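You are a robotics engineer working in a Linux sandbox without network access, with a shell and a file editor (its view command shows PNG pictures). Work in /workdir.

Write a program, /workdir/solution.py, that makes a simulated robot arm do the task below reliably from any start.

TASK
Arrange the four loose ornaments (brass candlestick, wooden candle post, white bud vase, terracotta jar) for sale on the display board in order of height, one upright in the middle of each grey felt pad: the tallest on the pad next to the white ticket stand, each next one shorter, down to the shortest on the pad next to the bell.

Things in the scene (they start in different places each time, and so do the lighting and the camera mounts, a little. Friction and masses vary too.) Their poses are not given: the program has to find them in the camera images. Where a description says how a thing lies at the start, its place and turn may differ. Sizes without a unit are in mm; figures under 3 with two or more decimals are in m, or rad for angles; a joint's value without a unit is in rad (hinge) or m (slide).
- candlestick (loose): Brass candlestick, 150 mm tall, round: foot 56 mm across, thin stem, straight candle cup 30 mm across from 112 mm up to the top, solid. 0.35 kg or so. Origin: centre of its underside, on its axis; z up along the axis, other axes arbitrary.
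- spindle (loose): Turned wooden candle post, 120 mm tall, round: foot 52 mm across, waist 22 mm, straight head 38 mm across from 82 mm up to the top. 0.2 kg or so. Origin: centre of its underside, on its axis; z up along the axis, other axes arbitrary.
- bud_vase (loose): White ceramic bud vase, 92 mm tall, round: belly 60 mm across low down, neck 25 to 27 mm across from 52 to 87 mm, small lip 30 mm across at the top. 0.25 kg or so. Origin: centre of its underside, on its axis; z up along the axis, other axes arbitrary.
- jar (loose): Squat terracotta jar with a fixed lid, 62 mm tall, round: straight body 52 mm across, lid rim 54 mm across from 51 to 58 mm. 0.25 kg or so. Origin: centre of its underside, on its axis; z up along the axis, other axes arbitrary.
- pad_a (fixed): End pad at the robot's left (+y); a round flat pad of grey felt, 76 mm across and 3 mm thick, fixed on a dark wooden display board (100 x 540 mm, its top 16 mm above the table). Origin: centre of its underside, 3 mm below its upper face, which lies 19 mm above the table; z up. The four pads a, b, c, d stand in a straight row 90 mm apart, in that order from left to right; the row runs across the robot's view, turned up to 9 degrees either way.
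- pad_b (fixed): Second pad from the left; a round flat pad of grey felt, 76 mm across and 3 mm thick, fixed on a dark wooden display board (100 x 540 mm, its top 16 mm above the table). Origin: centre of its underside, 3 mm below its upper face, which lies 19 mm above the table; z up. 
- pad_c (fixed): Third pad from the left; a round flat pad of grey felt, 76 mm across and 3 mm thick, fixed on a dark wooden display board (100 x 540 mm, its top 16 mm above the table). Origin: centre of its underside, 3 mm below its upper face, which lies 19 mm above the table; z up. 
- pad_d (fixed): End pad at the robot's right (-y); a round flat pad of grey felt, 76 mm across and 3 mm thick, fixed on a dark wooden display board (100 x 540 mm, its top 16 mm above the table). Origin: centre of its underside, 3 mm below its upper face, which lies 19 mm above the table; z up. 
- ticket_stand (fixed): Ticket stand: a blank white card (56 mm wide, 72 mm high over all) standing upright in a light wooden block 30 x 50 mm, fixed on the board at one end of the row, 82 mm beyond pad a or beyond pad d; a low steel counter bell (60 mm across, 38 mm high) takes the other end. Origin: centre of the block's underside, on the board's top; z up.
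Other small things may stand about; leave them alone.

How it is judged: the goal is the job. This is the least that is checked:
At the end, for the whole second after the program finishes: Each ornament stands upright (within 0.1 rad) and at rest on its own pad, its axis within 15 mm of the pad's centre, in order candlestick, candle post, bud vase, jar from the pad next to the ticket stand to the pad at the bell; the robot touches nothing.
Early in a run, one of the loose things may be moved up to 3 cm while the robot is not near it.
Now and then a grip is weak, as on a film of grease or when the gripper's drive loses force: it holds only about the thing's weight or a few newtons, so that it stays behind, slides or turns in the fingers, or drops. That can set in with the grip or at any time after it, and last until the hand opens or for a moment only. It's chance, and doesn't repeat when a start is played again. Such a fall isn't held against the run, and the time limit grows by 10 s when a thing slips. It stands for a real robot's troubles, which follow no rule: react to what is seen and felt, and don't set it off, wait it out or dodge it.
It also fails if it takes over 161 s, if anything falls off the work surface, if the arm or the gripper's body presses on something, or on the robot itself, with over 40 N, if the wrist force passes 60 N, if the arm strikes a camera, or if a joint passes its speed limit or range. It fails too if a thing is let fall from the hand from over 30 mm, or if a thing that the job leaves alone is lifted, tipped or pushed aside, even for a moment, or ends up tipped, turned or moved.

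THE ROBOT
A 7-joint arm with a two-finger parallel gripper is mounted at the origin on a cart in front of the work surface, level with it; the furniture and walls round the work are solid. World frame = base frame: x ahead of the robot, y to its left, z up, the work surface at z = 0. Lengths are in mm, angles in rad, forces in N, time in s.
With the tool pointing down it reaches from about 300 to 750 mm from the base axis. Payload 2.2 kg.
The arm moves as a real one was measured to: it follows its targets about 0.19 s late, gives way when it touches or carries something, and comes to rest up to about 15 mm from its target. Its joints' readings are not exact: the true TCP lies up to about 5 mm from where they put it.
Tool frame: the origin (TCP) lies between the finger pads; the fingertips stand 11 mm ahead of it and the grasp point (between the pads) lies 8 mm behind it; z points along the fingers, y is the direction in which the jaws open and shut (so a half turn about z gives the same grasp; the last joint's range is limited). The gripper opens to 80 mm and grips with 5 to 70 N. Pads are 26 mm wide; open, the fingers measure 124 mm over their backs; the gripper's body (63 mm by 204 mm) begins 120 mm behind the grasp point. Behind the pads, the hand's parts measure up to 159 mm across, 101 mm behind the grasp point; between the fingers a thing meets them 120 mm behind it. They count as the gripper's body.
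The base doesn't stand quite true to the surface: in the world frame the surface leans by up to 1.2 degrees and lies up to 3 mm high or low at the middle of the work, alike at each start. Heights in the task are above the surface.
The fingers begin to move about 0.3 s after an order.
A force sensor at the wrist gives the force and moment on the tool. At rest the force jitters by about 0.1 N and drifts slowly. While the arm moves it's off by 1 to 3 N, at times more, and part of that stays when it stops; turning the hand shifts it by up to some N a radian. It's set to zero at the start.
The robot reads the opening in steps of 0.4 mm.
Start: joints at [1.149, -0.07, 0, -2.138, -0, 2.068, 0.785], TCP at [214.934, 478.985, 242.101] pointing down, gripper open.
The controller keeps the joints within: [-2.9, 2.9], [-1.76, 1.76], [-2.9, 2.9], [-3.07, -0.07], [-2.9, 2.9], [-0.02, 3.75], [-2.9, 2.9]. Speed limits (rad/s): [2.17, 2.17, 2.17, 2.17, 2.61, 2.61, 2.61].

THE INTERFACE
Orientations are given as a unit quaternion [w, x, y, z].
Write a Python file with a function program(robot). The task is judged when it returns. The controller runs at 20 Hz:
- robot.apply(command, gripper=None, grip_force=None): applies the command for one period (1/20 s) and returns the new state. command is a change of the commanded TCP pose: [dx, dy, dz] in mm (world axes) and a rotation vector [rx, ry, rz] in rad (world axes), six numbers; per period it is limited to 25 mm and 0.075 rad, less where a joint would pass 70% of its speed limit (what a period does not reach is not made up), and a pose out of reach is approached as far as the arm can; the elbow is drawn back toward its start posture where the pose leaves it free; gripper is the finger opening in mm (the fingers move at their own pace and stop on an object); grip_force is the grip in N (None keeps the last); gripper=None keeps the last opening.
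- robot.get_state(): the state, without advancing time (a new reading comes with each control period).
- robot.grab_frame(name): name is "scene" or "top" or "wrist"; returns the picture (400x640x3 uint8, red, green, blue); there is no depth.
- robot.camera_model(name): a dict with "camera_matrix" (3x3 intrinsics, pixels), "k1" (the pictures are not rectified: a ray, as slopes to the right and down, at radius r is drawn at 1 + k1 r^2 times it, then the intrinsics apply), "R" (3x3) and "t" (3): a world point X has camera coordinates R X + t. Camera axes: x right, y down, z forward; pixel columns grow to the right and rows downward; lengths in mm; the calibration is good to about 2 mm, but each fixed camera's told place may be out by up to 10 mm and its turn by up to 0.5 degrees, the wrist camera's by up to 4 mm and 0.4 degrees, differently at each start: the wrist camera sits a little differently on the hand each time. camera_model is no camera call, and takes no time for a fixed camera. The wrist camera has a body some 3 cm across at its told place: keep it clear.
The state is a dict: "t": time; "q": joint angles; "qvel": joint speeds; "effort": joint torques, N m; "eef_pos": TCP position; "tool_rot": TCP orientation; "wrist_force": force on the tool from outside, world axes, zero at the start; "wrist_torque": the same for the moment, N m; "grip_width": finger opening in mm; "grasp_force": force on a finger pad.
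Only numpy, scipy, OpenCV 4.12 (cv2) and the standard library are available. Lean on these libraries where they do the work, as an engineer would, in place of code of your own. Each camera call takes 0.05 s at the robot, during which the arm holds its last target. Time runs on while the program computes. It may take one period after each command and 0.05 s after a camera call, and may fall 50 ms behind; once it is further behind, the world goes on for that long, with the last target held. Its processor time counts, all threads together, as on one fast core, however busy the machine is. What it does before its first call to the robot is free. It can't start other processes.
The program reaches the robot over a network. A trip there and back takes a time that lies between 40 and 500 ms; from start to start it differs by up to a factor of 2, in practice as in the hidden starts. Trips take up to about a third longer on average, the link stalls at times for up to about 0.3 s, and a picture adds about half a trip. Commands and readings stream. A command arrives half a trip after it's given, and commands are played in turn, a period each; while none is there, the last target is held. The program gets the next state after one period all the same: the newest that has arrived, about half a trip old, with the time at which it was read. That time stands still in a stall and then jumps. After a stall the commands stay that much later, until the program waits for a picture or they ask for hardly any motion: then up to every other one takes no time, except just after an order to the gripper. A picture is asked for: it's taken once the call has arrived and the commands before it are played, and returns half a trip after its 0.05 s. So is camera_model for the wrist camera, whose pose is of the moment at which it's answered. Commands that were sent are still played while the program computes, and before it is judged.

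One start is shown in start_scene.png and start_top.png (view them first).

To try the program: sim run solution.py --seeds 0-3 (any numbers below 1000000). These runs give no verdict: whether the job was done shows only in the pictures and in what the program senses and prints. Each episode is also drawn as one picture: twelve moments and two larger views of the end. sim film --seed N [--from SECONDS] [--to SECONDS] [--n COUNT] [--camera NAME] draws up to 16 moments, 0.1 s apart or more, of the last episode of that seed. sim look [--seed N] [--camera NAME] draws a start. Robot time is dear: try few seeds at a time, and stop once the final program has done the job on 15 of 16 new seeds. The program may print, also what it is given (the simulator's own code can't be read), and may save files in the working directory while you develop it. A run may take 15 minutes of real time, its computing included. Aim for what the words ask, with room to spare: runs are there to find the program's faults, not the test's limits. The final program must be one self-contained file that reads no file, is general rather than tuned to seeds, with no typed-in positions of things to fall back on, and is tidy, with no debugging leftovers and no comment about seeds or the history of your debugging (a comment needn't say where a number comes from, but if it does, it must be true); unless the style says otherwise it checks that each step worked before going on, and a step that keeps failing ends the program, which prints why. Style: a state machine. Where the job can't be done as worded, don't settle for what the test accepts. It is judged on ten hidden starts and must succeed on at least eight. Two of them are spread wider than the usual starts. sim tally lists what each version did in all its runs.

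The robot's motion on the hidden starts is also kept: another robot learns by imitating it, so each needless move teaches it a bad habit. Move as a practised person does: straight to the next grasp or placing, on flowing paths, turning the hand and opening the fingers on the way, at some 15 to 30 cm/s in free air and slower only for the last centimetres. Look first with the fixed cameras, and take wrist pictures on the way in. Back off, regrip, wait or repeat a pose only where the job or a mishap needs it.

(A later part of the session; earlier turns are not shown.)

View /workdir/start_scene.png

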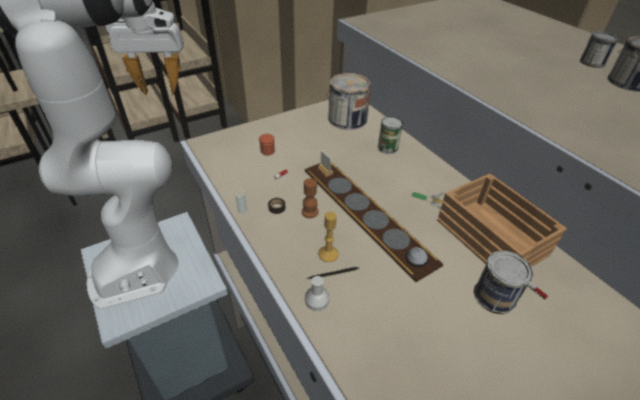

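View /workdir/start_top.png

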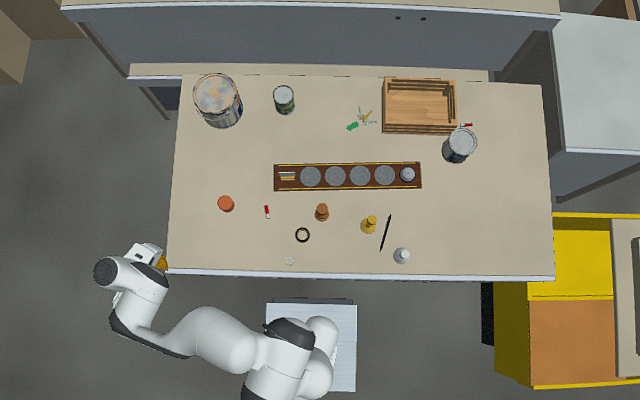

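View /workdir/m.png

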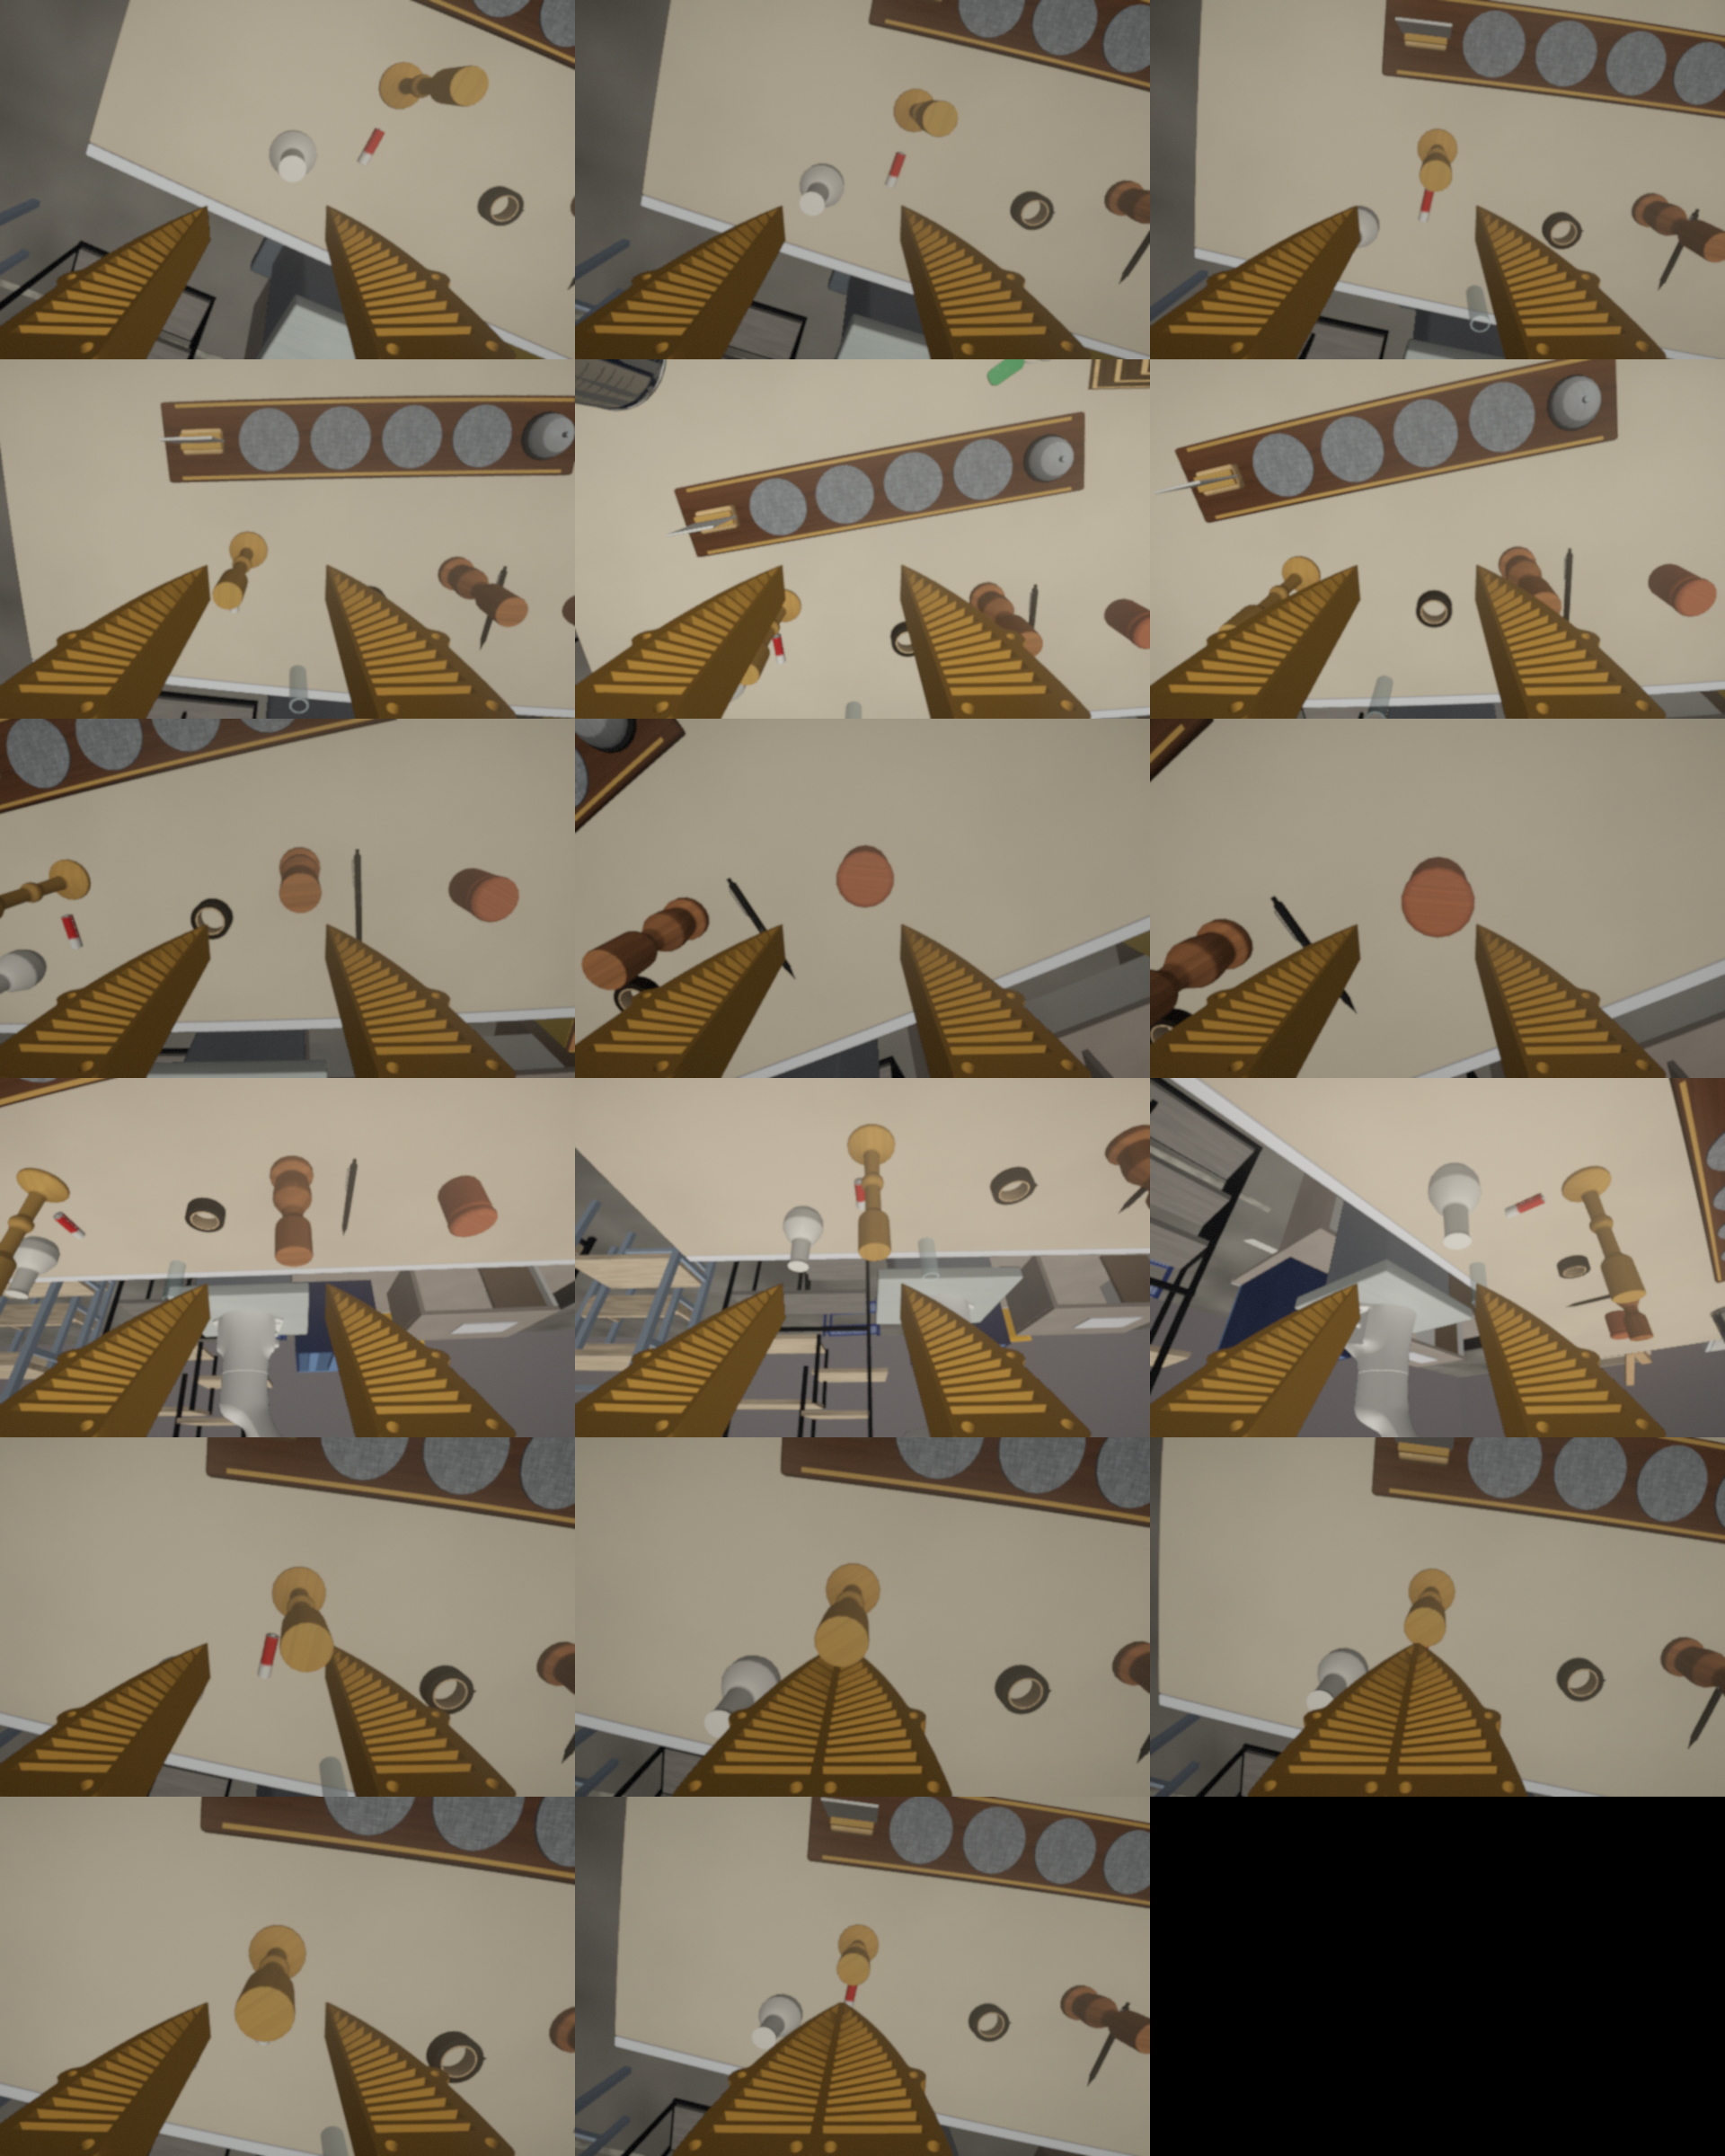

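```bash
cd /workdir; cat > t3.py <<'E'
import pickle,glob,numpy as np,cv2
from scipy.spatial.transform import Rotation as Ro
np.set_printoptions(suppress=True,precision=2,linewidth=200)
log,pics,m,s=pickle.load(open('data/p1.pkl','rb'))
DH=[(0,333,0),(0,0,-1),(0,316,1),(82.5,0,1),(-82.5,384,-1),(0,0,1),(88,0,1)]
def fk(q,L=0):
    T=np.eye(4);Z=[];O=[]
    for (a,d,al),t in zip(DH,q):
        ca,sa=1-abs(al),al;c,s=np.cos(t),np.sin(t)
        T=T@np.array([[c,-s,0,a],[s*ca,c*ca,-sa,-d*sa],[s*sa,c*sa,ca,d*ca],[0,0,0,1]]);Z.append(T[:3,2]);O.append(T[:3,3])
    p=T[:3,3]+L*T[:3,2];Z=np.array(Z)
    return p,T[:3,:3],np.vstack([np.cross(Z,p-np.array(O)).T,Z.T])
Q=lambda q:Ro.from_quat(q,scalar_first=True)
for k in(0,100,200,350):
    s=log[k][2];p,R,J=fk(s['q']);print(R.T@(s['eef_pos']-p),Ro.from_matrix(R.T@Q(s['tool_rot']).as_matrix()).as_rotvec(),s['q'])
L=(R.T@(s['eef_pos']-p))[2]
q0=np.array([1.149,-.07,0,-2.138,0,2.068,.785])
for g in (0,.02,.05,.1,.3):
  q=q0.copy();QC=[]
  for p,qq,s,_ in log[:300]:
    for it in range(3):
        pp,R,J=fk(q,L);e=np.r_[p-pp,(Q(qq)*Ro.from_matrix(R@Ro.from_euler('z',-np.pi/4).as_matrix()).inv()).as_rotvec()];Ji=np.linalg.pinv(J)
        q=q+Ji@e+(it==0)*g*(np.eye(7)-Ji@J)@(q0-q)
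    QC.append(q)
  QC=np.array(QC);QM=np.array([l[2]['q'] for l in log[:300]]);print(g,1000*np.std([QM[k]-QC[k] for k in(41,77,119,161,203,235)],0))
for k in range(6,270,4):print(k,(1000*(QM[k]-QC[k-6])).round(),(20000*(QC[k-5]-QC[k-6])).round())
T=[]
for f in sorted(glob.glob('data/s_*'))[:4]:
    T.append(cv2.resize(pickle.load(open(f,'rb'))['wrist'][205:290,190:400,::-1],None,fx=4,fy=4,interpolation=cv2.INTER_CUBIC))
cv2.imwrite('m.png',np.vstack([np.hstack(T[:2]),np.hstack(T[2:])]))
E
python3 t3.py
```

View /workdir/m.png

```text
[ -0.   -0.  301.3] [ 0.   -0.   -0.79] [ 1.15 -0.07  0.   -2.14  0.    2.07  0.78]
[ -0.   -0.  301.3] [ 0.   -0.   -0.79] [ 0.38  0.14 -0.22 -1.93  0.01  2.07  0.86]
[ -0.   -0.  301.3] [ 0.   -0.   -0.78] [-0.38  0.12 -0.26 -2.15  0.02  2.26  0.54]
[ -0.   -0.  301.3] [ 0.   -0.   -0.78] [ 0.2   1.07  0.15 -0.51  0.08  0.87  1.13]
0 [217.54  51.44 222.86  20.52 135.19  22.27  93.29]
0.02 [203.65  46.27 208.11  20.45 123.45  21.78  85.13]
0.05 [198.31  44.29 201.88  20.38 118.75  21.57  81.84]
0.1 [196.34  43.46 199.24  20.33 116.96  21.44  80.58]
0.3 [195.88  43.21 198.55  20.32 116.46  21.4   80.24]
6 [ 0.  0.  0.  0.  0. -0. -0.] [-10. -14.  -9. -20.  -1.   6.  12.]
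10 [ 3. 11. -0. 10.  1. -5. -3.] [ -96. -132.  -89. -189.  -10.   58.  112.]
14 [  5.  34.   1.  33.   4. -20.  -9.] [-216. -240. -189. -344.  -37.  108.  224.]
18 [ -2.  42.   0.  43.  12. -29. -19.] [-317. -233. -253. -347.  -73.  122.  271.]
22 [ -9.  39.   3.  40.  16. -29. -28.] [-336. -127. -250. -223.  -82.  106.  235.]
26 [-15.  31.  12.  32.  20. -28. -35.] [-244.  -27. -179.  -89.  -54.   71.  149.]
30 [-21.  25.  24.  26.  24. -27. -36.] [-98.   4. -71. -20. -18.  28.  56.]
34 [-33.  24.  30.  22.  26. -25. -29.] [-4.  0.  0. -0.  0.  1.  1.]
38 [-34.  24.  31.  22.  26. -24. -25.] [-0.  0.  0. -0.  0.  0. -0.]
42 [-54.  24.  51.  22.  26. -24. -25.] [-0.  0.  0. -0.  0.  0. -0.]
46 [-57.  24.  54.  21.  26. -24. -25.] [-0.  0.  0. -0.  0.  0. -0.]
50 [-64.  22.  60.  19.  26. -23. -23.] [-53.  46. -66.  72.  -5. -23. -40.]
54 [-79.   5.  83.  -4.  27. -13.  -9.] [-144.  162. -198.  239.    2.  -72. -119.]
58 [-164.   38.   74.   49.   23.    3.  -30.] [-171.  277. -264.  387.   49. -109. -164.]
62 [-144.    7.  120.   -4.   10.   22.   -4.] [-133.  283. -214.  383.   89. -107. -143.]
66 [-141.  -18.  151.  -35.   -7.   29.   19.] [-59. 140. -91. 187.  54. -54. -65.]
70 [-158.  -15.  161.  -30.  -13.   28.   19.] [ 1.  3. -5.  4.  1. -1. -1.]
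74 [-163.   -9.  164.  -25.  -13.   26.   18.] [ 1. -0. -1.  0. -0. -0.  0.]
78 [-187.   -9.  188.  -25.  -13.   26.   18.] [ 0. -0. -0.  0. -0. -0.  0.]
82 [-190.   -9.  192.  -25.  -13.   26.   18.] [ 0. -0. -0.  0. -0. -0.  0.]
86 [-198.  -10.  200.  -25.  -14.   26.   19.] [-38.  49. -41.  54.  19.  -9. -25.]
90 [-209.  -18.  215.  -31.  -20.   27.   26.] [-126.  175. -130.  196.   76.  -33.  -83.]
94 [-232.  -28.  242.  -39.  -34.   30.   36.] [-217.  326. -183.  367.  161.  -75. -137.]
98 [-290.   26.  242.   32.  -39.   16.   30.] [-295.  428. -144.  496.  228. -124. -146.]
102 [-238.  -33.  261.  -34.  -77.   33.   56.] [-321.  397.  -38.  486.  202. -143.  -93.]
106 [-220.  -55.  258.  -54.  -99.   39.   69.] [-231.  231.   38.  303.   99.  -96.  -27.]
110 [-217.  -47.  249.  -45. -104.   39.   71.] [-78.  44.  42.  65.   8. -20.   4.]
114 [-216.  -36.  247.  -33. -103.   36.   70.] [-11.  -2.  13.  -0.  -4.   0.   3.]
118 [-224.  -35.  258.  -30. -103.   34.   70.] [-2. -0.  2. -0. -1.  0.  1.]
122 [-247.  -35.  282.  -29. -103.   34.   70.] [-0. -0.  0. -0. -0.  0.  0.]
126 [-251.  -35.  286.  -29. -102.   34.   70.] [ -1. -24.  -6. -36.  -9.  14.  -8.]
130 [-264.  -17.  298.   -4.  -96.   23.   75.] [  11. -221.  -83. -335.  -78.  128.  -77.]
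134 [-297.   21.  324.   44.  -73.  -11.   71.] [  23. -435. -205. -633. -178.  235. -156.]
138 [-421.  -64.  345.  -88.  -54.   13.  -28.] [  -7. -533. -289. -713. -284.  250. -189.]
142 [-428.   -2.  400.   -5.    5.  -19.   -8.] [ -72. -484. -280. -580. -330.  183. -173.]
146 [-433.   52.  440.   40.   53.  -28.   -7.] [ -98. -317. -189. -345. -253.   96. -127.]
150 [-463.   62.  457.   35.   84.  -25.  -36.] [ -45. -120.  -77. -123. -103.   31.  -53.]
154 [-477.   53.  466.   24.   94.  -22.  -47.] [ 7. -3. -9. -3. -4.  1.  0.]
158 [-481.   49.  474.   19.   95.  -20.  -48.] [ 2. -0. -2.  0. -0. -0.  0.]
162 [-508.   49.  501.   19.   95.  -20.  -48.] [ 0. -0. -0.  0. -0. -0.  0.]
166 [-511.   49.  504.   19.   95.  -20.  -48.] [ 0. -0. -0.  0. -0. -0.  0.]
170 [-520.   48.  512.   18.   94.  -19.  -47.] [-43.  27. -53.  -1.  12.  27. -17.]
174 [-535.   37.  532.   12.   89.  -20.  -41.] [-142.  116. -175.   16.   67.   88.  -75.]
178 [-561.   16.  562.    1.   66.  -20.  -26.] [-225.  278. -272.   94.  213.  131. -184.]
182 [-574.  -19.  584.  -21.    7.  -13.    9.] [-315.  458. -227.  209.  424.  109. -309.]
186 [-571.  -53.  581.  -31.  -78.   -7.   62.] [-441.  465.    5.  261.  450.   32. -291.]
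190 [-538.  -75.  556.  -34. -135.   -2.  100.] [-365.  255.  131.  179.  223.   -4. -126.]
194 [-514.  -71.  532.  -26. -153.   -0.  113.] [-127.   42.   82.   39.   25.   -0.   -9.]
198 [-509.  -64.  527.  -20. -153.   -0.  113.] [-18.  -3.  18.  -0.  -6.   1.   4.]
202 [-521.  -64.  542.  -19. -152.   -0.  112.] [-3. -1.  3. -0. -1.  0.  1.]
206 [-549.  -64.  569.  -18. -152.   -0.  112.] [-0. -0.  0. -0. -0.  0.  0.]
210 [-554.  -64.  574.  -18. -152.   -0.  112.] [ -6.  17.   6.  -8.  17.  19. -12.]
214 [-561.  -70.  582.  -13. -164.   -7.  120.] [-69. 136.  74. -57. 136. 153. -93.]
218 [-557.  -74.  575.   -6. -198.   -7.  144.] [-143.  214.  160.  -71.  210.  233. -142.]
222 [-540.  -77.  556.   -7. -235.   -3.  171.] [-141.  164.  161.  -41.  152.  177. -103.]
226 [-529.  -71.  543.   -6. -255.    1.  185.] [-58.  36.  64.  -9.  25.  46. -17.]
230 [-534.  -68.  547.   -5. -255.    3.  185.] [-8. -2.  8. -0. -4.  1.  3.]
234 [-542.  -67.  555.   -5. -255.    4.  185.] [-1. -0.  1. -0. -1.  0.  0.]
238 [-557.  -67.  570.   -5. -255.    4.  185.] [-0. -0.  0. -0. -0.  0.  0.]
242 [-560.  -67.  573.   -5. -255.    5.  184.] [ 15. -34. -19.   6. -35. -32.  23.]
246 [-577.  -52.  593.   -7. -232.   27.  169.] [ 150. -261. -175.   64. -256. -265.  173.]
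250 [-621.  -28.  641.   -6. -169.   43.  126.] [ 240. -377. -257.  161. -362. -441.  247.]
254 [-673.  -23.  694.   -6. -103.   35.   81.] [ 195. -258. -189.  176. -239. -360.  166.]
258 [-711.  -31.  730.  -11.  -70.   28.   58.] [ 89. -55. -86.  51. -47. -93.  33.]
262 [-728.  -36.  747.  -13.  -68.   25.   57.] [ 22.  14. -14.  14.   4. -20.  -1.]
266 [-734.  -45.  755.  -23.  -76.   25.   56.] [  20.  123.   71.  150.    9. -206.   17.]
```

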